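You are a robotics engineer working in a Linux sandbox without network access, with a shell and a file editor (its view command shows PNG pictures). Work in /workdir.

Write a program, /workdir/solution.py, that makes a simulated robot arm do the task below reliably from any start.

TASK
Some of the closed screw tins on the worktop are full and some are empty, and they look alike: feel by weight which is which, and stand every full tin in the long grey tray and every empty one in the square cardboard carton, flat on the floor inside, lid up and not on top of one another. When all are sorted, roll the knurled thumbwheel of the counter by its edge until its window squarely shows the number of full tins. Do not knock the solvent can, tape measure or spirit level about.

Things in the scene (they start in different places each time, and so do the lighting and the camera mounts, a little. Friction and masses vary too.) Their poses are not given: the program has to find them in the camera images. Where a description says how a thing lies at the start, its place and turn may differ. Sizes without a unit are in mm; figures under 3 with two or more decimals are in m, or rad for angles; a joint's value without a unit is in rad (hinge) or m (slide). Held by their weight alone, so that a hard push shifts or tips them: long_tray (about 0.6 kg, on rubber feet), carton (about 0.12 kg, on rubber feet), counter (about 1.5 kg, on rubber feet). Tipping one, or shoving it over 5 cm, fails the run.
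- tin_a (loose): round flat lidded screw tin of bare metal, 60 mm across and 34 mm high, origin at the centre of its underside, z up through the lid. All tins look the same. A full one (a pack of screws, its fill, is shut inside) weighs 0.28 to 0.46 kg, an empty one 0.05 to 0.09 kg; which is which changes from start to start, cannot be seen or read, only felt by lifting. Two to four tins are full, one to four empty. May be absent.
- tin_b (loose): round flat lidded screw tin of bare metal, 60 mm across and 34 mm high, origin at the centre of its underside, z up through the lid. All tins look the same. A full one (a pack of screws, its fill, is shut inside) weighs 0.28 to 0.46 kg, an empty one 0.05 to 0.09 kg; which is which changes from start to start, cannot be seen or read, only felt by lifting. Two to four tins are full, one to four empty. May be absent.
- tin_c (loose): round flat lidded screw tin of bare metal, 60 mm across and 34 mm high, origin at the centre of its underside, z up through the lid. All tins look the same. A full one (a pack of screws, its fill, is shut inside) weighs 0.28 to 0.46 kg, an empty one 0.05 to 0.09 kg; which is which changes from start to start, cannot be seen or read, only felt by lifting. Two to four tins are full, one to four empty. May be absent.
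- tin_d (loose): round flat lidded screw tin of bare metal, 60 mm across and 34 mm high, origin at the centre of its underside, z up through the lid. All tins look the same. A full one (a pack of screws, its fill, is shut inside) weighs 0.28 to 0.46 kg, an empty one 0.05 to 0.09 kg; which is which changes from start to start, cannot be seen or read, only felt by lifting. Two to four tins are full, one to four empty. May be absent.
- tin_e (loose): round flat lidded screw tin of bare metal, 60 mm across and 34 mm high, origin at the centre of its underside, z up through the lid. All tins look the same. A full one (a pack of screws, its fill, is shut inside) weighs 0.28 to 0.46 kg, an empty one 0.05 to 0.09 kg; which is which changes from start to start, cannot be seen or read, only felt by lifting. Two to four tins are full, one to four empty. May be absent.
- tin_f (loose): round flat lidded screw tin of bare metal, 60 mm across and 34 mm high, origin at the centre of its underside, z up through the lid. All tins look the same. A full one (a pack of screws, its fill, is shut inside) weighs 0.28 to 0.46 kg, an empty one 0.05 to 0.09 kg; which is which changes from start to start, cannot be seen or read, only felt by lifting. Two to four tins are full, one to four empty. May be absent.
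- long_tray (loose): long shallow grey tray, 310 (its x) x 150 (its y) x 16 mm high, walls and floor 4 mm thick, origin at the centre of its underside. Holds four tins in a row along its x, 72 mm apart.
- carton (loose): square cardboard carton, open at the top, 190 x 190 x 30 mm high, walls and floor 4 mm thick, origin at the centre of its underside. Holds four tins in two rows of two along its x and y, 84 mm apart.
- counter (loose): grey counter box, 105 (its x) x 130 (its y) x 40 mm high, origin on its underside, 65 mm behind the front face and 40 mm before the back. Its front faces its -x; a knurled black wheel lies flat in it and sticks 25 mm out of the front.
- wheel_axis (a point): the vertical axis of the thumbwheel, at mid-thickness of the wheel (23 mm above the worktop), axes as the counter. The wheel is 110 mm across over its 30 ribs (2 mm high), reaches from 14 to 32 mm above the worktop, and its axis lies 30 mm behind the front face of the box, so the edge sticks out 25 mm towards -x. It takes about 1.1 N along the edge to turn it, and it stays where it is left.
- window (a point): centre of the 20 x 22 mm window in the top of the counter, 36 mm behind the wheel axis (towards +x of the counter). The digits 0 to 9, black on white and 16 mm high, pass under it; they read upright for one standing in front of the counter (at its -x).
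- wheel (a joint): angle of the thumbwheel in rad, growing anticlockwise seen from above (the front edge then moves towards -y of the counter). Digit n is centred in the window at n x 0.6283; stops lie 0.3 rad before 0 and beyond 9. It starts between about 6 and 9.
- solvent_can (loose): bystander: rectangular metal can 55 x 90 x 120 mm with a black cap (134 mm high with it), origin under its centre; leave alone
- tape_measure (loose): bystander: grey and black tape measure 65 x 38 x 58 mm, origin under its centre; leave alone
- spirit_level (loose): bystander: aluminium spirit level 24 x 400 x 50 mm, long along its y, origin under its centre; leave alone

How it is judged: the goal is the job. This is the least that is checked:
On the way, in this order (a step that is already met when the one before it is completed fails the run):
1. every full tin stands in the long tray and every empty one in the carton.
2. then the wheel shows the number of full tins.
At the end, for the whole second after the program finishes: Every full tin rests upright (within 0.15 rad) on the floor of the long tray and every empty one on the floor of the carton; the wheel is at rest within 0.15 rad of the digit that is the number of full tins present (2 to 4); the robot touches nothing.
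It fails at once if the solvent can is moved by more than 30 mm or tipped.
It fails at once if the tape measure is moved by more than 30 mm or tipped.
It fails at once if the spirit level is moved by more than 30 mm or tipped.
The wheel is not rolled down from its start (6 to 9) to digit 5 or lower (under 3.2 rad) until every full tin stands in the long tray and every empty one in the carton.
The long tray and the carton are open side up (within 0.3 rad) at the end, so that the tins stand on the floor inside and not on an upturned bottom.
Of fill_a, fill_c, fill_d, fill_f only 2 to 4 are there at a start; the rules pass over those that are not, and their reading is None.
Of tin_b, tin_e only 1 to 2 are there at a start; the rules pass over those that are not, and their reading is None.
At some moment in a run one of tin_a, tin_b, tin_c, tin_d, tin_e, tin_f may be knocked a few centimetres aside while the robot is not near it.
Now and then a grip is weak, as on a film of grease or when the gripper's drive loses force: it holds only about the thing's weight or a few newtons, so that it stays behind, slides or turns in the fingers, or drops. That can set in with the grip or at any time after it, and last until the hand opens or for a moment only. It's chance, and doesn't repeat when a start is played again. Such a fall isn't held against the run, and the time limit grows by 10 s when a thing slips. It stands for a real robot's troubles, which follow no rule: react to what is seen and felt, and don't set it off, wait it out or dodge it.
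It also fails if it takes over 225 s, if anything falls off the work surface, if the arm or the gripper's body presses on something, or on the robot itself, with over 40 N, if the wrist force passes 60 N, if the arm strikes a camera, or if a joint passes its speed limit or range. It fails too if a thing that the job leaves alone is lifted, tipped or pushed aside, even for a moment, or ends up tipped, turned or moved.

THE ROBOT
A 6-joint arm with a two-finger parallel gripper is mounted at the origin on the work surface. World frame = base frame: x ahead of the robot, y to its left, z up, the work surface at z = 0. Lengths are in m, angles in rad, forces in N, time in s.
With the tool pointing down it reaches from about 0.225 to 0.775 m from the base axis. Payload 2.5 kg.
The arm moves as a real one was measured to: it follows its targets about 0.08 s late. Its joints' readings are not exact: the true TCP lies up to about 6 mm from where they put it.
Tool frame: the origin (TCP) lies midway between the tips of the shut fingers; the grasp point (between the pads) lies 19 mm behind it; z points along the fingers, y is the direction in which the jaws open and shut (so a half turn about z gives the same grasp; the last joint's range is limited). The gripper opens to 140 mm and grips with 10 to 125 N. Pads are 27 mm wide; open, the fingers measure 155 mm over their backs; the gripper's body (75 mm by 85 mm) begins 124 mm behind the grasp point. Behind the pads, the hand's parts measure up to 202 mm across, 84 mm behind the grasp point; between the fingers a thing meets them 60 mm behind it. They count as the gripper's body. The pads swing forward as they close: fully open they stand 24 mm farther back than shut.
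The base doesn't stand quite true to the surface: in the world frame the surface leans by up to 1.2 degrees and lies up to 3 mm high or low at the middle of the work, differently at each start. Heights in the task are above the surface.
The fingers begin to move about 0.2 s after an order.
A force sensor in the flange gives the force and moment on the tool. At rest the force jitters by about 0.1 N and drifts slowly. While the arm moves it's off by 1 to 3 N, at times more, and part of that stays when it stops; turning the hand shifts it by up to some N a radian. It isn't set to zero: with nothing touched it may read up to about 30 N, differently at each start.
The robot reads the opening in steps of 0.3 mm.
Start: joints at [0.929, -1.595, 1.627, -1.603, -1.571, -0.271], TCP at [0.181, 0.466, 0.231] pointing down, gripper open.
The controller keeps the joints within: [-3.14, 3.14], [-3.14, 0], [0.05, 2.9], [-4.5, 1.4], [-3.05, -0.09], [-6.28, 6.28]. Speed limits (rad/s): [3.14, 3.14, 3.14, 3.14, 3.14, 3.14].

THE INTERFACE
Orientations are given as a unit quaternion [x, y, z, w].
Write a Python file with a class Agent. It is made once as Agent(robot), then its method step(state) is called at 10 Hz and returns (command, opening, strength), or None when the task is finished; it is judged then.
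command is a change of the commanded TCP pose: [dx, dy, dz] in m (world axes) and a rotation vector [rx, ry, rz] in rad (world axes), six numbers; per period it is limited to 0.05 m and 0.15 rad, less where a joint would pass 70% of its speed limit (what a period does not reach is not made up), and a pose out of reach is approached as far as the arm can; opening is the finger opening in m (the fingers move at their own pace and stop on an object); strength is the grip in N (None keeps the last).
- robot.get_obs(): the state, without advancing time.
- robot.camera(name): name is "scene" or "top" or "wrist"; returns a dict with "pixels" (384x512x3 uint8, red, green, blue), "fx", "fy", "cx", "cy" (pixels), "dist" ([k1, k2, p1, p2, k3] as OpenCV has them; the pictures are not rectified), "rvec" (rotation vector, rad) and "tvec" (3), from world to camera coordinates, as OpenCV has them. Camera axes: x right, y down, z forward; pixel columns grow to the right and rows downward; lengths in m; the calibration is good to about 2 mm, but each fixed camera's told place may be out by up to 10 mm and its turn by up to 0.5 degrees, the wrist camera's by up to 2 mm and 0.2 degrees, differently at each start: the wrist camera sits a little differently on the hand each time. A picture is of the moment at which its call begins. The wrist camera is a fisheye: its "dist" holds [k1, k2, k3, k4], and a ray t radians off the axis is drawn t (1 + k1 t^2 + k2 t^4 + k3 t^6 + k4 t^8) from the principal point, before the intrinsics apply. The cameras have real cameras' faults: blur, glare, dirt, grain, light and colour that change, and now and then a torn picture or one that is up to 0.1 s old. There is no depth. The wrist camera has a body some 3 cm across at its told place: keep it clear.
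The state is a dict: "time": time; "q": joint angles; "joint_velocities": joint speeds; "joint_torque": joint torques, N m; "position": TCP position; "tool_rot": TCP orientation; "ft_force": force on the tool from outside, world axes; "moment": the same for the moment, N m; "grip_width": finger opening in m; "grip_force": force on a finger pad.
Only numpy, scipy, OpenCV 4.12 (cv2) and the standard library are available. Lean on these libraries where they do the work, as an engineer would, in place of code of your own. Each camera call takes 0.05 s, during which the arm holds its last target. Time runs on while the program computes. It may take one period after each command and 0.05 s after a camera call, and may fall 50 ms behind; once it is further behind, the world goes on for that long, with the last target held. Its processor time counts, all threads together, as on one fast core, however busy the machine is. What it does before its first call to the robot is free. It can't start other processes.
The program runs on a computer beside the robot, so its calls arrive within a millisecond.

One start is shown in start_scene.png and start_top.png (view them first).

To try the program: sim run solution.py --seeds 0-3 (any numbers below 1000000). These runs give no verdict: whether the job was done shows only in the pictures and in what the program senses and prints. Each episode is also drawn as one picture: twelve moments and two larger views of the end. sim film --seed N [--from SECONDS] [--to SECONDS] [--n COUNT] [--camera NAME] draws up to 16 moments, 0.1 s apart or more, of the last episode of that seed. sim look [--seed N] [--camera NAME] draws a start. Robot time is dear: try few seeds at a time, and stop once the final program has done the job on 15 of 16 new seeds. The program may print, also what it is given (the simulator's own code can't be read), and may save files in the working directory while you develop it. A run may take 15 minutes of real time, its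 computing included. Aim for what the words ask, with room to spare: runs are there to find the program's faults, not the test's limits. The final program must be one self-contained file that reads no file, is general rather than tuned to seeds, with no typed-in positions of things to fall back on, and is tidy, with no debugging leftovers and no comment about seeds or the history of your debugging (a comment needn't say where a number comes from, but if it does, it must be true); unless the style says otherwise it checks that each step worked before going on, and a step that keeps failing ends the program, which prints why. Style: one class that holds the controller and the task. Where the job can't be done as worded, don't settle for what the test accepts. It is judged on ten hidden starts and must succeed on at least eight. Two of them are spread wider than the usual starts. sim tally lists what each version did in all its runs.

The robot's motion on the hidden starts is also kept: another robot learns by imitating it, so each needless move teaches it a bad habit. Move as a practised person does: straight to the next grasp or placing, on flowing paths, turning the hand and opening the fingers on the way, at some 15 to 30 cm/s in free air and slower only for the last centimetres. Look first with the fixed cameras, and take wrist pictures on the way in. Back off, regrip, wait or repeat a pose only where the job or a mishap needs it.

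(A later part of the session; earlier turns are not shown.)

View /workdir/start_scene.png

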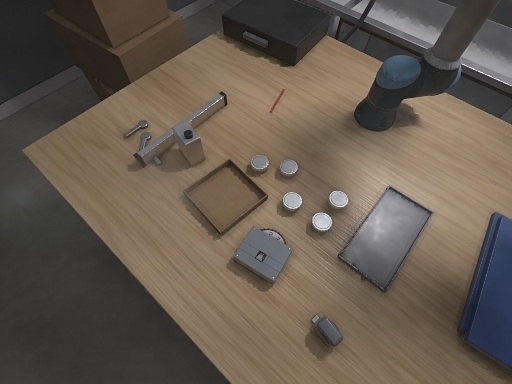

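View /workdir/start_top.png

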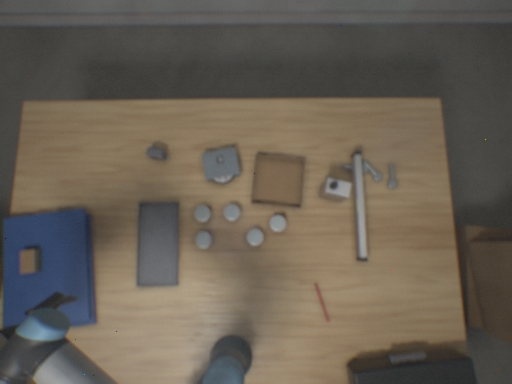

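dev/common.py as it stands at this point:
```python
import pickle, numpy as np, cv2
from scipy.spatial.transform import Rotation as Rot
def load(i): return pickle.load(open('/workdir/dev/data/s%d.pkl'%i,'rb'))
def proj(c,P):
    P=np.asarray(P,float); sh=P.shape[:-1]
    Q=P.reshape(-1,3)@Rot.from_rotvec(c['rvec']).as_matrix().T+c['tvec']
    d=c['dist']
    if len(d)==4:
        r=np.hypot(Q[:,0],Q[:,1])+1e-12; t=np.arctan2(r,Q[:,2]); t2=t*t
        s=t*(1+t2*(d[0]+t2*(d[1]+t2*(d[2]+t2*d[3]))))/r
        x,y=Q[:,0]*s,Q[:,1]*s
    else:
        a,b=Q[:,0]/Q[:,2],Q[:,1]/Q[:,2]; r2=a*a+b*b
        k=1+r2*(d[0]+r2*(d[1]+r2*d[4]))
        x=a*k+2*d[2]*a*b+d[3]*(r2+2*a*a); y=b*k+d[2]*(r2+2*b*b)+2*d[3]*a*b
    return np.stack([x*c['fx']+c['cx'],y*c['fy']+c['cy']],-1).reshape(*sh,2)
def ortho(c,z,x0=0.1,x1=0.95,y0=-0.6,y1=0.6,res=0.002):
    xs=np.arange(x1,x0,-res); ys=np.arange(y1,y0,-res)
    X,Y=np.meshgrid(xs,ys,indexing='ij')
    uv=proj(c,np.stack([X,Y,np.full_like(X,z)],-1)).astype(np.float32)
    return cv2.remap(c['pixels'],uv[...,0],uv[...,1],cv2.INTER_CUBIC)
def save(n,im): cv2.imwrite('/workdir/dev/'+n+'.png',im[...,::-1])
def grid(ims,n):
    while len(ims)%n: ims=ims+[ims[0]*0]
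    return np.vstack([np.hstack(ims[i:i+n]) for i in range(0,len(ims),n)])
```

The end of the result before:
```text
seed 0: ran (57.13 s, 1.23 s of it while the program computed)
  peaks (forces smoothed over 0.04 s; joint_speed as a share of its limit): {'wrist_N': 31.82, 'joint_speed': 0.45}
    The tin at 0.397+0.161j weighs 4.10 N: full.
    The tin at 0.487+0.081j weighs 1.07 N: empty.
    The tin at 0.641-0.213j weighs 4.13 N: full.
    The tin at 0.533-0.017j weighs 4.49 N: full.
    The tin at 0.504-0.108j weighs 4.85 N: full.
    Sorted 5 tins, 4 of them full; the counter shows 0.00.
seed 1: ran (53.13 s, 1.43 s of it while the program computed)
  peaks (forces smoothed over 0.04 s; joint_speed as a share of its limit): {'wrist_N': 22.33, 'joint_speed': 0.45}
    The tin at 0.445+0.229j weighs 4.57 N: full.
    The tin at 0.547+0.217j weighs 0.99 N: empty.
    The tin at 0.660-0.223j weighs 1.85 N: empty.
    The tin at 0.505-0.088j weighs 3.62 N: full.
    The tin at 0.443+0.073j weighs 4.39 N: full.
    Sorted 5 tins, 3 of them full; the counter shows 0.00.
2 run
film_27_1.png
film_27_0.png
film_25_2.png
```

View /workdir/pics/film_27_1.png

```bash
cd /workdir/dev; cat > show.py <<'E'
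import sys
from common import *
np.set_printoptions(precision=1,suppress=True,linewidth=200)
log,pics,fin=pickle.load(open('data/r%s.pkl'%sys.argv[1],'rb'))
a,b=float(sys.argv[2]),float(sys.argv[3]);f0=log[0]['st']['ft_force']
pt=[p['state']['time'] for p in pics]
for l in log:
    s=l['st']
    if a<=s['time']<=b: print('%.2f'%s['time'],l['where'][-28:],s['position']*1e3,'%.2f'%l['pose'][3],s['ft_force']-f0,'w%.1f g%.1f'%(s['grip_width']*1e3,s['grip_force']),'%d'%(l['cpu']*1e3),'PIC' if any(0<=t-s['time']<.04 for t in pt) else '')
E
python3 show.py 1 0 25; python3 show.py 1 36 46
```

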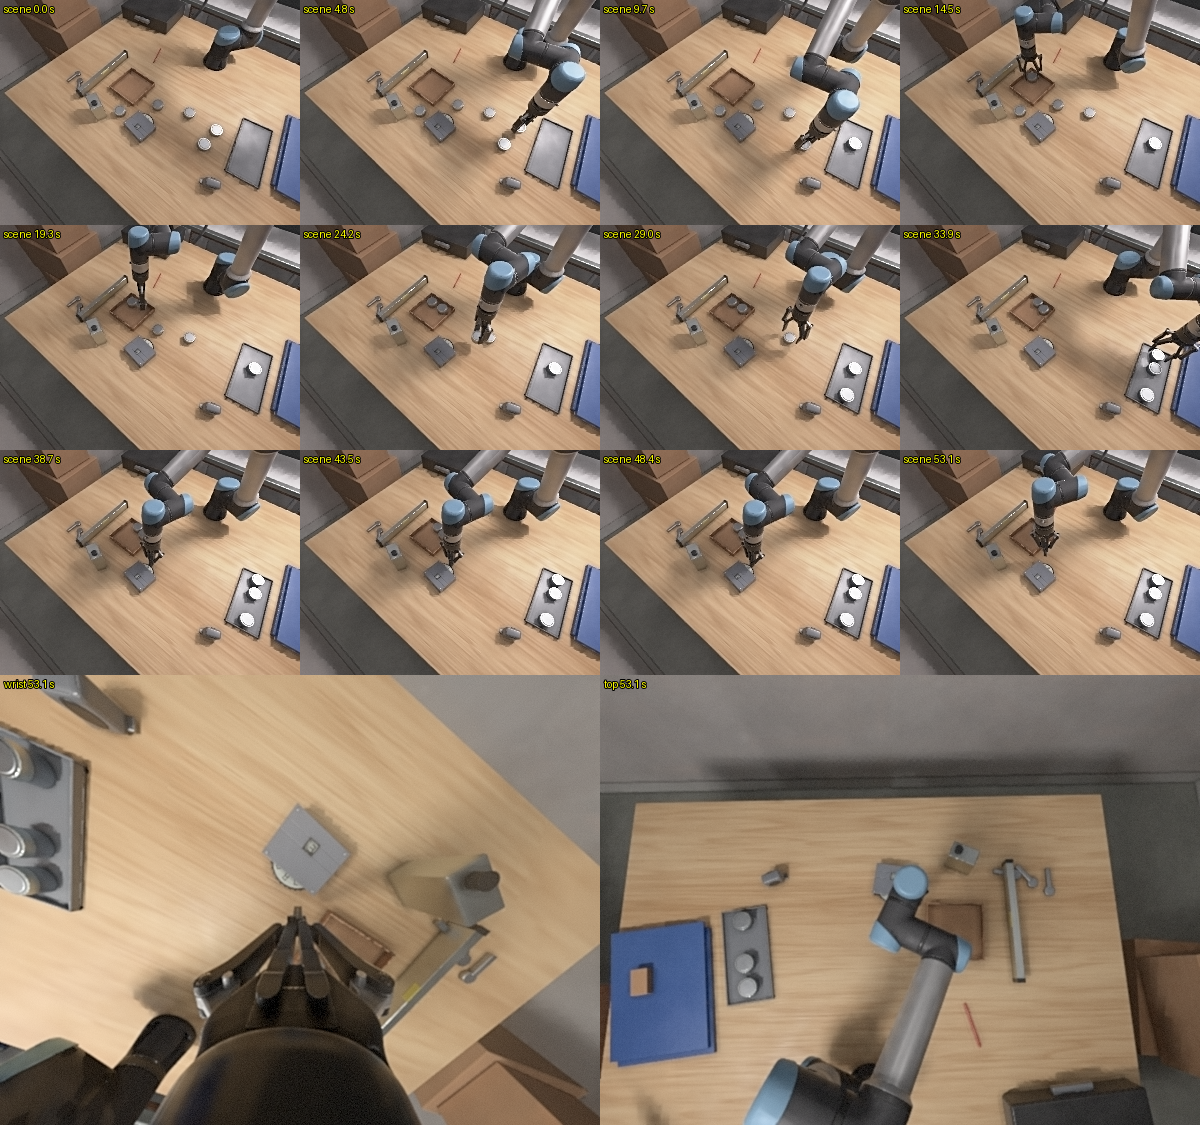

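```text
0.00 pick/travel [181.2 466.  231.2] 1.20 [0. 0. 0.] w140.1 g0.0 6560 PIC
0.97 pick/travel [182.4 465.  231.2] 1.20 [-0.1  0.7  0. ] w140.1 g0.0 0 
1.07 pick/travel [188.4 459.8 230.4] 1.20 [-1.4  2.   0.6] w140.1 g0.0 0 
1.18 pick/travel [200.9 449.1 226.4] 1.20 [-1.8  1.4 -1. ] w117.6 g0.0 0 
1.27 pick/travel [218.3 434.1 218. ] 1.20 [0.4 2.1 1.1] w92.6 g0.0 0 
1.38 pick/travel [238.  416.9 206.2] 1.20 [0.9 1.5 1. ] w88.1 g0.0 0 
1.48 pick/travel [258.  399.2 192.8] 1.20 [1.1 1.9 0.9] w88.1 g0.0 0 
1.57 pick/travel [278.1 381.6 179.2] 1.20 [-0.4  1.9 -1.3] w88.1 g0.0 0 
1.68 pick/travel [298.2 364.  165.5] 1.20 [-1.3  1.5  0.5] w88.1 g0.0 0 
1.77 pick/travel [318.3 346.4 151.9] 1.20 [-1.2  1.3 -0. ] w88.1 g0.0 764 PIC
2.02 pick/travel [340.1 327.7 137.5] 1.20 [-1.5  2.2  1.2] w88.1 g0.0 0 
2.12 pick/travel [358.5 311.4 124.7] 1.20 [-1.   2.4  0.3] w88.1 g0.0 0 
2.23 pick/travel [378.6 293.7 111. ] 1.20 [ 2.6  2.3 -0.2] w88.1 g0.0 0 
2.33 pick/travel [398.5 276.1  97.3] 1.20 [0.6 0.8 0.6] w88.1 g0.0 0 
2.42 pick/travel [417.3 259.6  83.6] 1.20 [ 0.  -0.3  0.2] w88.1 g0.0 1291 PIC
2.71 pick/travel [433.9 245.1  69.2] 1.20 [-0.7  0.9  2.1] w88.1 g0.0 0 
2.81 pick/travel [442.  237.1  56.4] 1.20 [ 0.7 -0.3  1.5] w88.1 g0.0 0 
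2.91 pick/travel [445.2 233.1  42.7] 1.20 [ 0.2 -0.3 -0.1] w88.1 g0.0 118 PIC
3.06 pick/travel [445.7 232.2  29.1] 1.20 [0.1 0.1 1. ] w88.1 g0.0 0 
3.16 pick/travel [445.5 231.5  19.4] 1.20 [ 1.1 -0.4 -0.2] w88.1 g0.0 0 
3.26 pick [445.3 230.5  12.8] 1.20 [ 0.9  0.6 -0.9] w88.1 g0.0 0 
3.36 pick/close_on_tin [445.4 230.1  10.6] 1.20 [-0.7  0.7 -0.2] w88.1 g0.0 61 PIC
3.51 pick/close_on_tin [445.5 230.1  10.4] 1.20 [-0.3  0.9  0.3] w88.1 g0.0 0 
3.61 pick/close_on_tin [445.5 230.1  10.5] 1.20 [-0.1  1.   0.4] w88.1 g0.0 0 
3.71 pick/close_on_tin [445.5 230.1  10.5] 1.20 [ 0.1  1.  -0.2] w65.6 g0.0 0 
3.81 pick/move/finish [445.7 230.1  10.7] 1.20 [-0.7  1.   3. ] w58.4 g19.7 0 
3.91 pick/move/finish [445.1 230.   11.9] 1.20 [-0.8  0.7 -4.3] w58.4 g20.6 0 
4.01 pick/move/finish [444.9 230.   18.9] 1.20 [-0.6  1.1 -6. ] w58.4 g20.6 0 
4.11 pick/move/finish [445.2 230.   31.2] 1.20 [ 1.3  0.8 -4.4] w58.4 g20.6 0 
4.21 pick/steady_force [445.6 230.1  41.9] 1.20 [ 0.7 -0.1 -3.7] w58.4 g20.6 0 
4.31 pick/steady_force [445.5 230.1  46. ] 1.20 [ 0.4  0.6 -3.4] w58.4 g20.6 78 PIC
4.46 pick/steady_force [445.3 230.1  46.2] 1.20 [-0.6  0.4 -4.2] w58.4 g20.6 0 
4.56 pick/steady_force [445.2 230.   46.2] 1.20 [-0.4  0.6 -4.5] w58.4 g20.6 0 
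4.66 place/travel [445.2 230.1  46.2] 1.20 [-0.4  0.3 -4.6] w58.4 g20.6 68 PIC
4.81 place/travel [445.1 230.   47.4] 1.20 [ 0.2  0.6 -4.2] w58.4 g20.6 0 
4.91 place/travel [444.6 231.5  52.9] 1.19 [-0.2 -0.7 -5.3] w58.4 g20.6 0 
5.01 place/travel [443.1 238.7  62.5] 1.18 [ 0.3 -0.9 -3.5] w58.4 g20.6 0 
5.11 place/travel [439.5 254.   70.8] 1.17 [ 0.6 -0.5 -2.6] w58.4 g20.6 0 
5.21 place/travel [434.  275.2  74. ] 1.16 [ 1.   0.  -3.4] w58.4 g20.6 0 
5.31 place/travel [427.6 299.3  74.2] 1.15 [-0.2  0.2 -3.7] w58.4 g20.6 0 
5.41 place/travel [421.1 323.9  74.2] 1.14 [-0.9 -0.9 -5.2] w58.4 g20.6 0 
5.51 place/travel [414.7 348.4  74.2] 1.13 [ 0.3  0.1 -3.2] w58.4 g20.6 833 PIC
5.75 place/travel [408.2 373.2  73.3] 1.13 [ 1.4 -1.1 -3.8] w58.4 g20.6 0 
5.85 place/travel [403.9 390.3  69.6] 1.12 [-0.3  0.2 -3.2] w58.4 g20.7 0 
5.95 place/travel [400.7 401.7  61.3] 1.12 [-1.5  1.4 -3.7] w58.4 g20.7 66 PIC
6.10 place/travel [399.4 405.9  49.7] 1.12 [-0.3  1.1 -2.5] w58.4 g20.7 0 
6.20 place/travel [399.1 405.9  38.9] 1.12 [-1.1  1.4 -2.9] w58.4 g20.7 0 
6.30 place/travel [398.6 405.7  29.1] 1.12 [-0.1  0.4 -4.4] w58.4 g20.6 0 
6.40 place/travel [398.4 405.7  22.3] 1.12 [-0.6  1.  -3. ] w58.4 g20.6 0 
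6.50 place/travel [398.5 405.7  18.5] 1.12 [ 0.7 -0.5 -4. ] w58.4 g20.6 0 
6.60 place/travel [398.5 405.8  16.6] 1.12 [ 0.6  0.5 -3.7] w58.4 g20.6 0 
6.70 place/travel [399.  406.1  15.6] 1.12 [-3.7 -2.7 18. ] w58.4 g22.2 0 
6.80 place/let_go [399.4 406.4  15.7] 1.12 [-0.8 -0.2 10.6] w58.4 g21.8 0 
6.90 place/let_go [399.1 406.2  15.8] 1.12 [1.1 1.1 1.4] w58.4 g21.0 0 
7.00 place/let_go [399.1 406.1  15.8] 1.12 [1.6 1.3 2.1] w58.4 g21.0 0 
7.10 pick/travel [398.8 406.   15.6] 1.12 [ 0.2 -0.1 -0.2] w75.6 g0.0 55 PIC
7.25 pick/travel [398.7 405.8  16.7] 1.12 [-0.5 -0.  -0.8] w75.9 g0.0 0 
7.35 pick/travel [398.6 405.8  22.5] 1.12 [-1.  -0.8 -0.9] w75.9 g0.0 0 
7.45 pick/travel [398.7 405.8  34.3] 1.12 [0.2 0.6 0.3] w75.9 g0.0 0 
7.55 pick/travel [399.8 404.7  49.1] 1.12 [-0.9 -0.5 -0.4] w75.9 g0.0 0 
7.65 pick/travel [404.7 398.8  63. ] 1.12 [-1.3 -0.2  0.4] w75.9 g0.0 0 
7.75 pick/travel [414.9 386.2  72.2] 1.12 [-1.  -0.6  2.2] w75.9 g0.0 0 
7.85 pick/travel [428.9 368.4  75.4] 1.12 [-1.6  1.9  0.4] w87.8 g0.0 83 PIC
8.00 pick/travel [445.5 347.   75.5] 1.11 [-2.   2.5  0.4] w88.1 g0.0 0 
8.10 pick/travel [460.8 327.6  75.5] 1.11 [-1.3  0.8  0.6] w88.1 g0.0 0 
8.20 pick/travel [477.1 307.   75.5] 1.11 [-0.3  2.4 -1.1] w88.1 g0.0 0 
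8.30 pick/travel [493.4 286.4  75.5] 1.10 [-1.2  1.9  0.8] w88.1 g0.0 0 
8.40 pick/travel [509.5 265.9  75.4] 1.10 [0.8 0.4 0.6] w88.1 g0.0 0 
8.50 pick/travel [524.8 246.6  74.8] 1.10 [ 0.1  0.3 -0.4] w88.1 g0.0 77 PIC
8.65 pick/travel [537.8 229.9  70.9] 1.10 [-1.   0.9  0.6] w88.1 g0.0 0 
8.75 pick/travel [544.5 221.3  63.2] 1.10 [ 0.6 -0.   0.6] w88.1 g0.0 0 
8.85 pick/travel [547.1 218.   52.3] 1.10 [ 0.6 -0.6  0.9] w88.1 g0.0 55 PIC
9.00 pick/travel [547.3 217.8  39.3] 1.10 [-0.  -0.2  0.9] w88.1 g0.0 0 
9.10 pick/travel [547.1 217.8  28.1] 1.10 [-0.6 -0.7 -0. ] w88.1 g0.0 0 
9.20 pick/travel [546.9 217.6  18.5] 1.10 [0.5 0.6 0.8] w88.1 g0.0 0 
9.30 pick [546.9 217.6  12.6] 1.10 [ 0.2  1.2 -0.1] w88.1 g0.0 0 
9.40 pick/close_on_tin [546.9 217.6  10.5] 1.10 [-0.4  0.2 -0.4] w88.1 g0.0 54 PIC
9.55 pick/close_on_tin [547.  217.6  10.5] 1.10 [0.  0.2 0.2] w88.1 g0.0 0 
9.65 pick/close_on_tin [547.  217.6  10.5] 1.10 [0.  0.  0.3] w88.1 g0.0 0 
9.75 pick/close_on_tin [547.  217.6  10.5] 1.10 [0.  0.1 0.4] w65.6 g0.0 0 
9.85 pick/move/finish [547.3 217.7  10.8] 1.10 [-1.  -0.1  3.7] w59.2 g20.0 0 
9.95 pick/move/finish [546.8 217.6  12. ] 1.10 [-0.4 -0.4 -2.2] w59.2 g20.2 0 
10.05 pick/move/finish [546.7 217.6  19. ] 1.10 [ 1.6  0.6 -1. ] w59.2 g20.2 0 
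10.15 pick/move/finish [546.9 217.6  31.4] 1.10 [0.5 0.  0.2] w59.2 g20.2 0 
10.25 pick/steady_force [547.3 217.7  42.1] 1.10 [0.1 0.2 0.1] w59.2 g20.2 0 
10.35 pick/steady_force [547.3 217.7  46.3] 1.10 [-0.  -0.2 -0.1] w59.2 g20.2 51 PIC
10.50 pick/steady_force [547.  217.6  46.5] 1.10 [ 0.3  0.4 -0.6] w59.2 g20.2 0 
10.60 pick/steady_force [547.  217.6  46.4] 1.10 [ 0.4  0.3 -0.8] w59.2 g20.2 0 
10.70 place/travel [547.  217.6  46.4] 1.10 [ 0.3  0.4 -0.7] w59.2 g20.2 5 
10.80 place/travel [546.8 217.6  47.5] 1.10 [-0.1  0.6 -1.4] w59.2 g20.2 0 
10.90 place/travel [546.4 216.   53. ] 1.09 [ 0.1  1.1 -1.3] w59.2 g20.2 0 
11.00 place/travel [545.2 208.3  62.6] 1.07 [ 0.3  0.1 -1. ] w59.2 g20.2 0 
11.10 place/travel [542.5 192.   70.8] 1.05 [-0.4  1.  -0.2] w59.2 g20.2 0 
11.20 place/travel [538.4 169.3  74. ] 1.04 [-0.9  0.8  0.3] w59.2 g20.2 0 
11.30 place/travel [533.4 143.5  74.2] 1.02 [-0.5  1.9 -0.4] w59.2 g20.2 0 
11.40 place/travel [528.6 117.1  74.2] 1.00 [ 0.2 -0.3 -2.6] w59.2 g20.2 0 
11.50 place/travel [523.6  90.7  74.2] 0.98 [-0.7  0.  -1.3] w59.2 g20.2 0 
11.60 place/travel [518.7  64.4  74.1] 0.97 [-2.2  0.5 -1.6] w59.2 g20.2 0 
11.70 place/travel [513.8  38.1  74.2] 0.95 [-1.3  0.4 -2.4] w59.2 g20.2 0 
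11.80 place/travel [508.9  11.7  74.1] 0.93 [-0.1  1.  -1. ] w59.2 g20.2 0 
11.90 place/travel [504.  -14.6  74.1] 0.91 [-1.1  0.8  1.2] w59.2 g20.2 0 
12.00 place/travel [499.1 -40.9  74.1] 0.90 [ 1.2 -1.4 -1.6] w59.2 g20.2 0 
12.10 place/travel [494.2 -67.3  74.2] 0.88 [ 1.4  1.3 -3.4] w59.2 g20.2 0 
12.20 place/travel [489.3 -93.6  74.1] 0.86 [-0.9  0.9  0.3] w59.2 g20.2 0 
12.30 place/travel [ 484.4 -120.    74.1] 0.84 [ 0.6 -0.1  0.1] w59.2 g20.2 1116 PIC
12.62 place/travel [ 479.1 -148.    74.1] 0.82 [-0.2  2.7 -0.8] w59.2 g20.2 0 
12.72 place/travel [ 474.6 -172.5   74.2] 0.81 [-1.6 -1.2  0.7] w59.2 g20.2 0 
12.82 place/travel [ 469.7 -198.9   74.2] 0.79 [-0.9 -0.2  0. ] w59.2 g20.2 0 
12.93 place/travel [ 464.8 -225.3   74.2] 0.77 [0.4 0.5 0.9] w59.2 g20.2 0 
13.03 place/travel [ 459.9 -251.5   74.2] 0.76 [-2.2  0.7 -0.1] w59.2 g20.2 1592 PIC
13.33 place/travel [ 455.  -278.5   73.5] 0.75 [ 0.3  2.5 -0.8] w59.2 g20.2 0 
13.43 place/travel [ 452.  -299.4   69.8] 0.74 [-2.  -0.3 -0.3] w59.2 g20.2 0 
13.53 place/travel [ 449.8 -315.    61.6] 0.74 [-1.8 -1.4 -0.9] w59.2 g20.2 96 PIC
13.68 place/travel [ 448.9 -321.6   49.9] 0.74 [-0.9 -0.8  0.2] w59.2 g20.2 0 
13.78 place/travel [ 449.1 -323.    39.1] 0.74 [-1.7 -0.8 -0.7] w59.2 g20.2 0 
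13.88 place/travel [ 449.2 -324.7   29.2] 0.74 [-0.9 -1.2 -0.9] w59.2 g20.2 0 
13.98 place/travel [ 449.3 -325.6   22.4] 0.74 [-1.2 -0.1 -0.2] w59.2 g20.2 0 
14.08 place/travel [ 449.3 -325.7   18.6] 0.74 [-1.  -0.1 -0.5] w59.2 g20.2 0 
14.18 place/travel [ 449.6 -325.9   17.1] 0.74 [-3.8  4.8 19. ] w59.2 g21.5 0 
14.28 place/let_go [ 449.8 -326.1   17.2] 0.74 [-4.   3.8 13.8] w59.2 g21.2 0 
14.38 place/let_go [ 449.7 -326.1   17.5] 0.74 [-0.9 -0.9  2.3] w59.2 g20.5 0 
14.48 place/let_go [ 449.7 -326.1   17.5] 0.74 [-0.7 -0.6  2.6] w59.2 g20.5 0 
14.58 pick/travel [ 449.4 -325.8   17.2] 0.74 [-1.5  0.2 -0.1] w75.6 g0.0 86 PIC
14.73 pick/travel [ 449.3 -325.7   18.2] 0.74 [-1.4 -0.2 -0.1] w75.9 g0.0 0 
14.83 pick/travel [ 449.2 -325.6   23.9] 0.73 [-1.1  0.3 -1.2] w75.9 g0.0 0 
14.93 pick/travel [ 450.7 -325.    35.3] 0.67 [-2.3 -1.1 -1.1] w75.9 g0.0 0 
15.03 pick/travel [ 457.7 -321.9   49.8] 0.60 [-2.1 -2.  -0.5] w75.9 g0.0 0 
15.13 pick/travel [ 472.1 -315.1   63.4] 0.51 [-2.5 -1.6 -0.1] w75.9 g0.0 0 
15.23 pick/travel [ 492.  -305.5   72.4] 0.41 [-3.4 -0.4 -0.5] w75.9 g0.0 136 PIC
15.38 pick/travel [ 515.8 -293.4   75.6] 0.32 [-2.9 -2.8  0.1] w88.1 g0.0 0 
15.48 pick/travel [ 537.6 -282.8   75.7] 0.23 [-3.3 -1.6  0.7] w88.1 g0.0 0 
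15.58 pick/travel [ 560.7 -271.4   75.6] 0.14 [-4.3 -1.1 -1.2] w88.1 g0.0 0 
15.68 pick/travel [ 583.8 -260.    75.6] 0.05 [-4.3  0.8 -2.2] w88.1 g0.0 0 
15.78 pick/travel [ 606.8 -248.7   74.9] -0.03 [-3.6  0.  -1.6] w88.1 g0.0 0 
15.88 pick/travel [ 628.5 -238.1   71.2] -0.08 [-4.   0.3  0.5] w88.1 g0.0 51 PIC
16.03 pick/travel [ 647.1 -228.7   62.5] -0.10 [-6.3 -0.9  1. ] w88.1 g0.0 0 
16.13 pick/travel [ 656.6 -224.    51.8] -0.10 [-5.3 -0.1 -0.6] w88.1 g0.0 42 PIC
16.28 pick/travel [ 660.5 -222.2   38.2] -0.10 [-3.9  0.9  1. ] w88.1 g0.0 0 
16.38 pick/travel [ 660.5 -222.3   26.8] -0.10 [-4.1  0.4  0.2] w88.1 g0.0 0 
16.48 pick/travel [ 660.3 -222.4   16.9] -0.10 [-5.  -0.  -0.9] w88.1 g0.0 0 
16.58 pick [ 660.3 -222.4   10.8] -0.10 [-4.5  0.3 -0.3] w88.1 g0.0 0 
16.68 pick/close_on_tin [ 660.3 -222.4    8.8] -0.10 [-4.8  0.5  0.6] w88.1 g0.0 67 PIC
16.83 pick/close_on_tin [ 660.4 -222.4    8.7] -0.10 [-4.9  0.3  0.4] w88.1 g0.0 0 
16.93 pick/close_on_tin [ 660.4 -222.4    8.8] -0.10 [-4.8  0.4  0.5] w88.1 g0.0 0 
17.03 pick/close_on_tin [ 660.4 -222.5    8.8] -0.10 [-5.7 -5.8  1.5] w65.6 g0.2 0 
17.13 pick/move/finish [ 660.6 -222.5    9.1] -0.10 [-4.8  0.7  3.1] w59.5 g20.6 0 
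17.23 pick/move/finish [ 660.2 -222.3   10.3] -0.10 [-4.4  0.5 -1.8] w59.5 g20.4 0 
17.33 pick/move/finish [ 660.1 -222.2   17.2] -0.10 [-4.7 -0.3 -3.6] w59.5 g20.4 0 
17.43 pick/move/finish [ 660.4 -222.4   29.7] -0.10 [-4.7  0.1 -1.5] w59.5 g20.4 0 
17.53 pick/steady_force [ 660.7 -222.5   40.5] -0.10 [-3.7  1.2 -0.4] w59.5 g20.4 0 
17.63 pick/steady_force [ 660.6 -222.5   44.7] -0.10 [-4.5  0.6 -0.7] w59.5 g20.4 32 PIC
17.78 pick/steady_force [ 660.4 -222.4   44.7] -0.10 [-4.3  1.3 -1.3] w59.5 g20.4 0 
17.88 pick/steady_force [ 660.4 -222.4   44.7] -0.10 [-4.3  1.1 -0.9] w59.5 g20.4 0 
17.98 place/travel [ 660.4 -222.4   44.7] -0.10 [-4.4  1.2 -1.1] w59.5 g20.4 4 
18.08 place/travel [ 660.2 -222.3   46. ] -0.12 [-4.2  0.7 -1.8] w59.5 g20.4 0 
18.18 place/travel [ 658.5 -222.4   52. ] -0.16 [-3.3  0.7 -1.6] w59.5 g20.4 0 
18.28 place/travel [ 651.  -223.4   62.5] -0.24 [-2.9  1.4 -0.3] w59.5 g20.4 0 
18.38 place/travel [ 635.1 -225.4   71.8] -0.32 [-3.   0.3  0.6] w59.5 g20.4 39 PIC
18.53 place/travel [ 611.3 -228.1   75.7] -0.41 [-3.6  0.5  1.4] w59.5 g20.4 0 
18.63 place/travel [ 586.8 -230.8   75.5] -0.49 [-4.1  0.8 -0.8] w59.5 g20.4 0 
18.73 place/travel [ 560.7 -233.7   75.6] -0.58 [-5.9 -0.1 -0. ] w59.5 g20.4 0 
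18.83 place/travel [ 534.5 -236.7   75.6] -0.66 [-5.6  1.8  0.3] w59.5 g20.4 0 
18.93 place/travel [ 508.5 -239.6   75.7] -0.74 [-4.6  0.5 -0.2] w59.5 g20.4 99 PIC
19.08 place/travel [ 482.7 -242.5   74.9] -0.78 [-3.2  1.3 -0.7] w59.5 g20.4 0 
19.18 place/travel [ 464.4 -244.3   70.7] -0.80 [-7.4  2.  -0.6] w59.5 g20.4 0 
19.28 place/travel [ 452.3 -245.5   62.3] -0.80 [-4.9  2.4 -1. ] w59.5 g20.4 54 PIC
19.43 place/travel [ 447.9 -246.    50.5] -0.80 [-5.8  2.4  0.6] w59.5 g20.4 0 
19.53 place/travel [ 448.  -246.    39.4] -0.80 [-5.7  1.6 -1.3] w59.5 g20.4 0 
19.63 place/travel [ 448.3 -246.1   29.3] -0.80 [-6.2  2.5 -0.9] w59.5 g20.4 0 
19.73 place/travel [ 448.4 -246.1   22.4] -0.80 [-6.2  2.1 -0.9] w59.5 g20.4 0 
19.83 place/travel [ 448.4 -246.2   18.6] -0.80 [-5.4  2.1 -1. ] w59.5 g20.4 0 
19.93 place/travel [ 448.5 -246.3   16.7] -0.80 [-7.4  4.8  8.9] w59.5 g21.2 0 
20.03 place/let_go [ 448.8 -246.6   16.6] -0.80 [-7.8  4.5 10.3] w59.5 g21.2 0 
20.13 place/let_go [ 448.7 -246.5   16.8] -0.80 [-5.7  2.1  0.7] w59.5 g20.5 0 
20.23 place/let_go [ 448.7 -246.5   16.8] -0.80 [-5.3  2.3  0.9] w59.5 g20.6 0 
20.33 pick/travel [ 448.6 -246.3   16.7] -0.80 [-5.7  2.5 -0.4] w75.6 g0.0 79 PIC
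20.53 pick/travel [ 448.4 -246.2   17.9] -0.80 [-5.2  2.7  0.2] w75.9 g0.0 0 
20.63 pick/travel [ 448.4 -246.1   23.7] -0.80 [-6.   1.5 -1.1] w75.9 g0.0 0 
20.73 pick/travel [ 448.9 -244.7   35.5] -0.80 [-5.8  2.1 -0.7] w75.9 g0.0 0 
20.83 pick/travel [ 451.6 -237.3   50.3] -0.80 [-6.3  0.6  0. ] w75.9 g0.0 0 
20.93 pick/travel [ 457.1 -221.5   64.2] -0.80 [-5.4  0.4 -0. ] w75.9 g0.0 0 
21.03 pick/travel [ 464.6 -199.4   73.4] -0.80 [-6.   2.  -0.1] w75.9 g0.0 0 
21.13 pick/travel [ 472.8 -174.2   76.7] -0.80 [-6.2  3.3 -0.8] w87.8 g0.0 0 
21.23 pick/travel [ 481.2 -148.6   76.2] -0.80 [-7.5  2.3 -0.7] w88.1 g0.0 0 
21.33 pick/travel [ 489.2 -124.5   72.4] -0.80 [-5.6  3.   0. ] w88.1 g0.0 89 PIC
21.48 pick/travel [ 496.  -103.7   64.2] -0.80 [-6.   1.6  0.1] w88.1 g0.0 0 
21.58 pick/travel [499.6 -93.1  53.7] -0.80 [-5.8  2.7  0.3] w88.1 g0.0 52 PIC
21.73 pick/travel [501.4 -88.8  40.7] -0.80 [-5.1  1.8  2.8] w88.1 g0.0 0 
21.83 pick/travel [501.7 -88.7  29.6] -0.80 [-5.5  2.9  1.3] w88.1 g0.0 0 
21.93 pick/travel [501.9 -88.6  20. ] -0.80 [-5.7  2.6 -0.5] w88.1 g0.0 0 
22.03 pick [502.1 -88.6  14.2] -0.80 [-5.3  2.8 -0.7] w88.1 g0.0 0 
22.13 pick/close_on_tin [502.1 -88.6  12.2] -0.80 [-5.5  2.8 -0.1] w88.1 g0.0 42 PIC
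22.28 pick/close_on_tin [502.2 -88.6  12.1] -0.80 [-5.6  2.5  0.5] w88.1 g0.0 0 
22.38 pick/close_on_tin [502.3 -88.7  12.1] -0.80 [-5.7  2.2  0.6] w88.1 g0.0 0 
22.48 pick/close_on_tin [502.3 -88.6  12.1] -0.80 [-5.4  2.6  0.4] w65.6 g0.0 0 
22.58 pick/move/finish [502.5 -88.7  12.4] -0.80 [-6.4  3.3  5.5] w59.2 g19.7 0 
22.68 pick/move/finish [501.9 -88.5  13.6] -0.80 [-5.5  2.4 -3.4] w59.2 g20.5 0 
22.78 pick/move/finish [501.7 -88.4  20.5] -0.80 [-5.6  2.7 -3.7] w59.2 g20.5 0 
22.88 pick/move/finish [502.  -88.5  32.9] -0.80 [-5.4  3.2 -3.3] w59.2 g20.5 0 
22.98 pick/steady_force [502.3 -88.7  43.5] -0.80 [-5.4  2.1 -1.8] w59.2 g20.6 0 
23.08 pick/steady_force [502.3 -88.6  47.7] -0.80 [-5.6  3.8 -2.6] w59.2 g20.6 63 PIC
23.23 pick/steady_force [502.  -88.6  47.9] -0.80 [-5.4  2.9 -3.2] w59.2 g20.5 0 
23.33 pick/steady_force [502.  -88.5  47.8] -0.80 [-5.6  2.9 -3. ] w59.2 g20.5 0 
23.43 place/travel [502.  -88.5  47.8] -0.80 [-5.7  2.9 -3.2] w59.2 g20.5 4 
23.53 place/travel [501.8 -88.5  49. ] -0.79 [-5.4  2.9 -4.4] w59.2 g20.5 0 
23.63 place/travel [501.9 -86.8  54.6] -0.78 [-6.4  1.5 -4.4] w59.2 g20.5 0 
23.73 place/travel [502.6 -79.1  64.3] -0.75 [-6.8  0.9 -4.4] w59.2 g20.5 0 
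23.83 place/travel [504.  -62.7  72.6] -0.73 [-5.2  0.7 -2.6] w59.2 g20.6 0 
23.93 place/travel [505.4 -39.6  75.9] -0.70 [-5.   1.3 -2.7] w59.2 g20.6 0 
24.03 place/travel [506.9 -13.4  76.1] -0.67 [-4.2  2.2 -3.6] w59.2 g20.6 0 
24.13 place/travel [508.4  13.4  76. ] -0.64 [-7.5  2.6 -2.2] w59.2 g20.5 0 
24.23 place/travel [510.   40.1  75.9] -0.61 [-6.   2.2 -2.7] w59.2 g20.5 0 
24.33 place/travel [511.7  66.9  76. ] -0.58 [-4.7 -1.  -2.8] w59.2 g20.6 0 
24.43 place/travel [513.3  93.6  76. ] -0.55 [-6.   0.7 -3.5] w59.2 g20.6 0 
24.53 place/travel [514.9 120.4  76. ] -0.52 [-4.8  1.8 -4.4] w59.2 g20.5 0 
24.63 place/travel [516.5 147.2  76. ] -0.49 [-6.3  1.5 -5.3] w59.2 g20.5 0 
24.73 place/travel [518.1 173.9  76. ] -0.46 [-4.   2.1 -3.8] w59.2 g20.5 0 
24.83 place/travel [519.7 200.7  76. ] -0.44 [-5.1  1.3 -4.1] w59.2 g20.5 0 
24.93 place/travel [521.4 227.4  76. ] -0.41 [-4.2  1.2 -3.5] w59.2 g20.5 21 PIC
36.03 dial/travel [554.3 -60.6  78. ] 0.53 [-3.7  0.6 -0.6] w0.0 g0.0 0 
36.13 dial/travel [565.9 -83.3  74.4] 0.55 [-2.  -0.3  0.7] w0.0 g0.0 48 PIC
36.28 dial/travel [ 575.8 -102.8   66. ] 0.55 [-2.7  1.6  0.3] w0.0 g0.0 0 
36.38 dial/travel [ 580.8 -112.9   55.5] 0.55 [-0.6 -2.4  1.4] w0.0 g0.0 26 PIC
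36.53 dial/travel [ 582.8 -117.    42.3] 0.55 [-1.4  0.3  1.2] w0.0 g0.0 0 
36.63 dial/travel [ 582.6 -117.1   31.3] 0.55 [-3.1 -0.3 -0.1] w0.0 g0.0 0 
36.73 dial/travel [ 582.2 -117.2   21.7] 0.55 [-2.1 -0.  -0.1] w0.0 g0.0 0 
36.83 dial [ 582.1 -117.3   15.8] 0.55 [-2.9 -1.4 -0.2] w0.0 g0.0 0 
36.93 dial/press_on_wheel [ 582.1 -117.3   13.8] 0.55 [-2.  -0.6  0.6] w0.0 g0.0 24 PIC
37.08 dial/press_on_wheel [ 581.6 -117.8   13.7] 0.55 [-2.3 -0.4  1. ] w0.0 g0.0 0 
37.18 dial/press_on_wheel [ 580.7 -118.8   13.8] 0.55 [-2.1 -0.2 -0.3] w0.0 g0.0 0 
37.28 dial/press_on_wheel [ 581.1 -118.5   13.8] 0.55 [-2.1 -0.3 -0.2] w0.0 g0.0 0 
37.38 dial/press_on_wheel [ 581.7 -118.2   13.8] 0.55 [-1.6  0.3 -0.5] w0.0 g0.0 0 
37.48 dial/press_on_wheel [ 582.3 -117.8   13.8] 0.55 [-1.5 -0.2 -0.4] w0.0 g0.0 0 
37.58 dial/press_on_wheel [ 582.9 -117.5   13.8] 0.55 [-2.1 -0.1  0. ] w0.0 g0.0 0 
37.68 dial/press_on_wheel [ 583.5 -117.1   13.8] 0.55 [-1.9 -0.3 -0.4] w0.0 g0.0 0 
37.78 dial/roll [ 584.  -116.8   13.8] 0.54 [-3.1 -1.   0.5] w-0.0 g0.7 0 
37.88 dial/roll [ 584.  -116.5   13.8] 0.50 [-3.8 -2.8  1.2] w0.0 g1.7 0 
37.98 dial/roll [ 583.3 -115.3   13.8] 0.43 [-4.  -2.6  0.1] w0.0 g1.3 0 
38.08 dial/roll [ 581.8 -112.4   13.7] 0.36 [-4.8 -3.1 -0.8] w0.0 g1.3 0 
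38.18 dial/roll [ 580.  -108.3   13.8] 0.28 [-3.4 -2.7 -0.3] w0.0 g1.3 0 
38.28 dial/roll [ 578.2 -103.5   13.8] 0.20 [-2.5 -3.4  0.4] w0.0 g1.1 0 
38.38 dial/roll [576.8 -98.4  13.8] 0.13 [-3.9 -3.2  0.8] w0.0 g1.0 0 
38.48 dial/roll [575.9 -93.3  13.8] 0.05 [-4.  -1.4  1.4] w0.0 g0.8 0 
38.58 dial/roll [575.3 -88.   13.8] -0.03 [-3.8 -0.4 -0.9] w0.0 g0.2 0 
38.68 dial/roll [575.  -82.8  13.7] -0.11 [-5.3 -0.4 -0.3] w0.0 g0.7 0 
38.78 dial/roll [575.2 -77.6  13.7] -0.18 [-5.8 -1.7  0.7] w0.0 g0.8 0 
38.88 dial/roll [575.8 -72.5  13.7] -0.26 [-7.  -1.1 -0.9] w0.0 g1.0 0 
38.98 dial/roll [576.8 -67.4  13.7] -0.34 [-7.7 -0.6  0.1] w0.0 g1.2 0 
39.08 dial/roll [578.1 -62.4  13.6] -0.42 [-8.6 -0.   0.4] w0.0 g1.3 0 
39.18 dial/roll [579.7 -57.6  13.6] -0.49 [-8.3  0.9  1.5] w0.0 g1.5 0 
39.28 dial/roll [581.8 -52.8  13.6] -0.57 [-9.5  0.8  0.6] w0.0 g1.6 0 
39.38 dial/roll [584.1 -48.3  13.6] -0.65 [-9.6  2.5  0.3] w0.0 g1.6 0 
39.48 dial/roll [586.8 -43.9  13.5] -0.72 [-9.4  3.4  0. ] w0.0 g1.7 0 
39.58 dial/roll [589.9 -39.8  13.5] -0.79 [-9.1  2.4 -0.4] w0.0 g1.7 0 
39.68 dial/roll [592.9 -36.1  13.5] -0.83 [-9.5  3.5 -0.1] w0.0 g1.8 0 
39.78 dial/roll [595.6 -33.3  13.4] -0.85 [-9.7  4.5 -0.6] w-0.0 g1.8 0 
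39.88 dial/roll [597.3 -31.7  13.4] -0.85 [-10.2   4.   -0.4] w-0.0 g1.8 0 
39.98 dial/swing [598.  -31.1  13.4] -0.85 [-9.3  4.3 -0.4] w-0.0 g1.8 14 PIC
40.13 dial/swing [598.2 -30.7  13.5] -0.85 [-6.9  2.9 -0.3] w-0.0 g0.3 0 
40.23 dial/swing [597.8 -28.8  13.8] -0.82 [-6.   3.6  0.9] w-0.0 g0.0 0 
40.33 dial/swing [595.3 -26.8  13.7] -0.75 [-5.6  2.8  0.1] w-0.0 g0.0 0 
40.43 dial/swing [592.4 -27.6  13.8] -0.65 [-5.2  2.9 -0.1] w-0.0 g0.0 0 
40.53 dial/swing [588.4 -31.6  13.7] -0.52 [-5.2  3.2 -0.5] w-0.0 g0.0 0 
40.63 dial/swing [583.6 -37.9  13.8] -0.40 [-5.5  1.2 -0.3] w-0.0 g0.0 0 
40.73 dial/swing [578.9 -45.6  13.8] -0.27 [-5.2  1.4 -1.6] w-0.0 g0.0 0 
40.83 dial/swing [575.1 -54.   13.8] -0.15 [-4.5  2.2  0.2] w-0.0 g0.0 0 
40.93 dial/swing [572.3 -62.8  13.8] -0.02 [-5.9  0.8  0.4] w-0.0 g0.0 0 
41.03 dial/swing [570.7 -71.8  13.8] 0.11 [-3.  2. -0.] w-0.0 g0.0 0 
41.13 dial/swing [570.2 -81.1  13.8] 0.23 [-3.1  0.3  0.5] w-0.0 g0.0 0 
41.23 dial/swing [570.9 -90.2  13.8] 0.36 [-3.7 -0.1 -1. ] w-0.0 g0.0 0 
41.33 dial/swing [572.7 -99.2  13.8] 0.46 [-2.6 -0.2  1. ] w-0.0 g0.0 0 
41.43 dial/swing [ 575.4 -107.5   13.8] 0.53 [-3.3 -0.1  1.3] w-0.0 g0.0 0 
41.53 dial/swing [ 578.2 -113.8   13.8] 0.55 [-2.7 -0.3  1.3] w-0.0 g0.0 0 
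41.63 dial [ 580.2 -117.6   13.8] 0.55 [-2.4 -1.  -0.8] w-0.0 g0.0 0 
41.73 dial/press_on_wheel [ 580.9 -118.9   13.7] 0.56 [-2.4 -0.2  0.5] w-0.0 g0.0 24 PIC
41.88 dial/press_on_wheel [ 580.8 -119.    13.7] 0.56 [-2.  -0.8  0.5] w-0.0 g0.0 0 
41.98 dial/press_on_wheel [ 580.7 -119.    13.8] 0.56 [-1.8  0.   0.4] w-0.0 g0.0 0 
42.08 dial/press_on_wheel [ 581.2 -118.7   13.8] 0.56 [-2.1 -0.3  0.4] w-0.0 g0.0 0 
42.18 dial/press_on_wheel [ 581.8 -118.4   13.8] 0.56 [-2.2 -0.5  0.5] w-0.0 g0.0 0 
42.28 dial/press_on_wheel [ 582.4 -118.    13.8] 0.56 [-2.1 -0.6  0.4] w-0.0 g0.0 0 
42.38 dial/press_on_wheel [ 583.  -117.6   13.8] 0.56 [-2.1  0.   0.4] w-0.0 g0.0 0 
42.48 dial/press_on_wheel [ 583.6 -117.3   13.8] 0.56 [-2.4 -0.2 -0.1] w-0.0 g0.0 0 
42.58 dial/roll [ 584.2 -116.9   13.8] 0.54 [-3.1 -0.2  0.2] w-0.0 g0.4 0 
42.68 dial/roll [ 584.2 -116.7   13.8] 0.50 [-4.1 -2.8  0.6] w-0.0 g1.4 0 
42.78 dial/roll [ 583.5 -115.4   13.8] 0.43 [-3.1 -4.7  0.5] w-0.0 g1.2 0 
42.88 dial/roll [ 582.  -112.5   13.7] 0.36 [-3.6 -3.2  0. ] w-0.0 g1.3 0 
42.98 dial/roll [ 580.1 -108.4   13.8] 0.28 [-4.4 -4.   0.4] w-0.0 g1.3 0 
43.08 dial/roll [ 578.4 -103.6   13.8] 0.20 [-4.6 -3.8  0.2] w-0.0 g1.2 0 
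43.18 dial/roll [577.  -98.6  13.8] 0.13 [-4.8 -1.6  1.1] w-0.0 g1.1 0 
43.28 dial/roll [576.  -93.4  13.8] 0.05 [-5.7 -2.1  1. ] w-0.0 g0.9 0 
43.38 dial/roll [575.4 -88.3  13.8] -0.03 [-5.9 -1.9  1.8] w-0.0 g1.0 0 
43.48 dial/roll [575.1 -83.   13.8] -0.11 [-5.5 -1.3  1.8] w-0.0 g1.0 0 
43.58 dial/roll [575.3 -77.8  13.8] -0.18 [-7.2 -1.1  1.8] w-0.0 g1.1 0 
43.68 dial/roll [575.9 -72.7  13.8] -0.26 [-6.7 -2.2  2.4] w-0.0 g1.2 0 
43.78 dial/roll [576.8 -67.6  13.7] -0.34 [-7.5  0.5  2.3] w-0.0 g1.3 0 
43.88 dial/roll [578.1 -62.6  13.7] -0.42 [-8.1 -0.6  2.2] w-0.0 g1.4 0 
43.98 dial/roll [579.8 -57.7  13.7] -0.49 [-8.5  1.1  2. ] w-0.0 g1.6 0 
44.08 dial/roll [581.8 -52.9  13.7] -0.57 [-8.8  0.   2.1] w-0.0 g1.7 0 
44.18 dial/roll [584.2 -48.3  13.7] -0.65 [-8.8  1.8  2.1] w-0.0 g1.7 0 
44.28 dial/roll [586.9 -44.   13.6] -0.72 [-10.4   2.9   0.6] w-0.0 g1.7 0 
44.38 dial/roll [589.9 -39.8  13.6] -0.79 [-10.6   4.5   1.4] w-0.0 g1.8 0 
44.48 dial/roll [593.  -36.2  13.6] -0.83 [-9.4  3.   0.3] w-0.0 g1.8 0 
44.58 dial/roll [595.6 -33.3  13.6] -0.84 [-9.3  3.9  0.5] w-0.0 g1.8 0 
44.68 dial/roll [597.4 -31.7  13.5] -0.84 [-9.   4.4 -0.6] w-0.0 g1.8 0 
44.78 dial/swing [598.  -31.2  13.5] -0.84 [-9.2  4.7  0.2] w-0.0 g1.8 25 PIC
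44.93 dial/swing [598.2 -30.6  13.6] -0.84 [-6.3  2.  -0.4] w-0.0 g0.2 0 
45.03 dial/swing [597.7 -28.7  13.8] -0.82 [-5.4  2.3 -0.6] w-0.0 g0.0 0 
45.13 dial/swing [595.4 -26.7  13.7] -0.75 [-5.7  2.7  0.3] w-0.0 g0.0 0 
45.23 dial/swing [592.5 -27.5  13.8] -0.65 [-5.9  2.4 -0.4] w-0.0 g0.0 0 
45.33 dial/swing [588.5 -31.6  13.7] -0.52 [-5.9  3.3 -0.5] w-0.0 g0.0 0 
45.43 dial/swing [583.6 -37.9  13.8] -0.40 [-6.3  1.9  0.8] w-0.0 g0.0 0 
45.53 dial/swing [578.9 -45.6  13.8] -0.27 [-4.8  1.3 -0.1] w-0.0 g0.0 0 
45.63 dial/swing [575.1 -54.   13.8] -0.14 [-4.3  0.9 -0.2] w-0.0 g0.0 0 
45.73 dial/swing [572.4 -62.8  13.8] -0.02 [-4.8 -0.1 -0.9] w-0.0 g0.0 0 
45.83 dial/swing [570.7 -71.8  13.8] 0.11 [-4.6  0.4 -0.2] w-0.0 g0.0 0 
45.93 dial/swing [570.3 -81.   13.8] 0.23 [-4.   0.9 -0.1] w-0.0 g0.0 0
```

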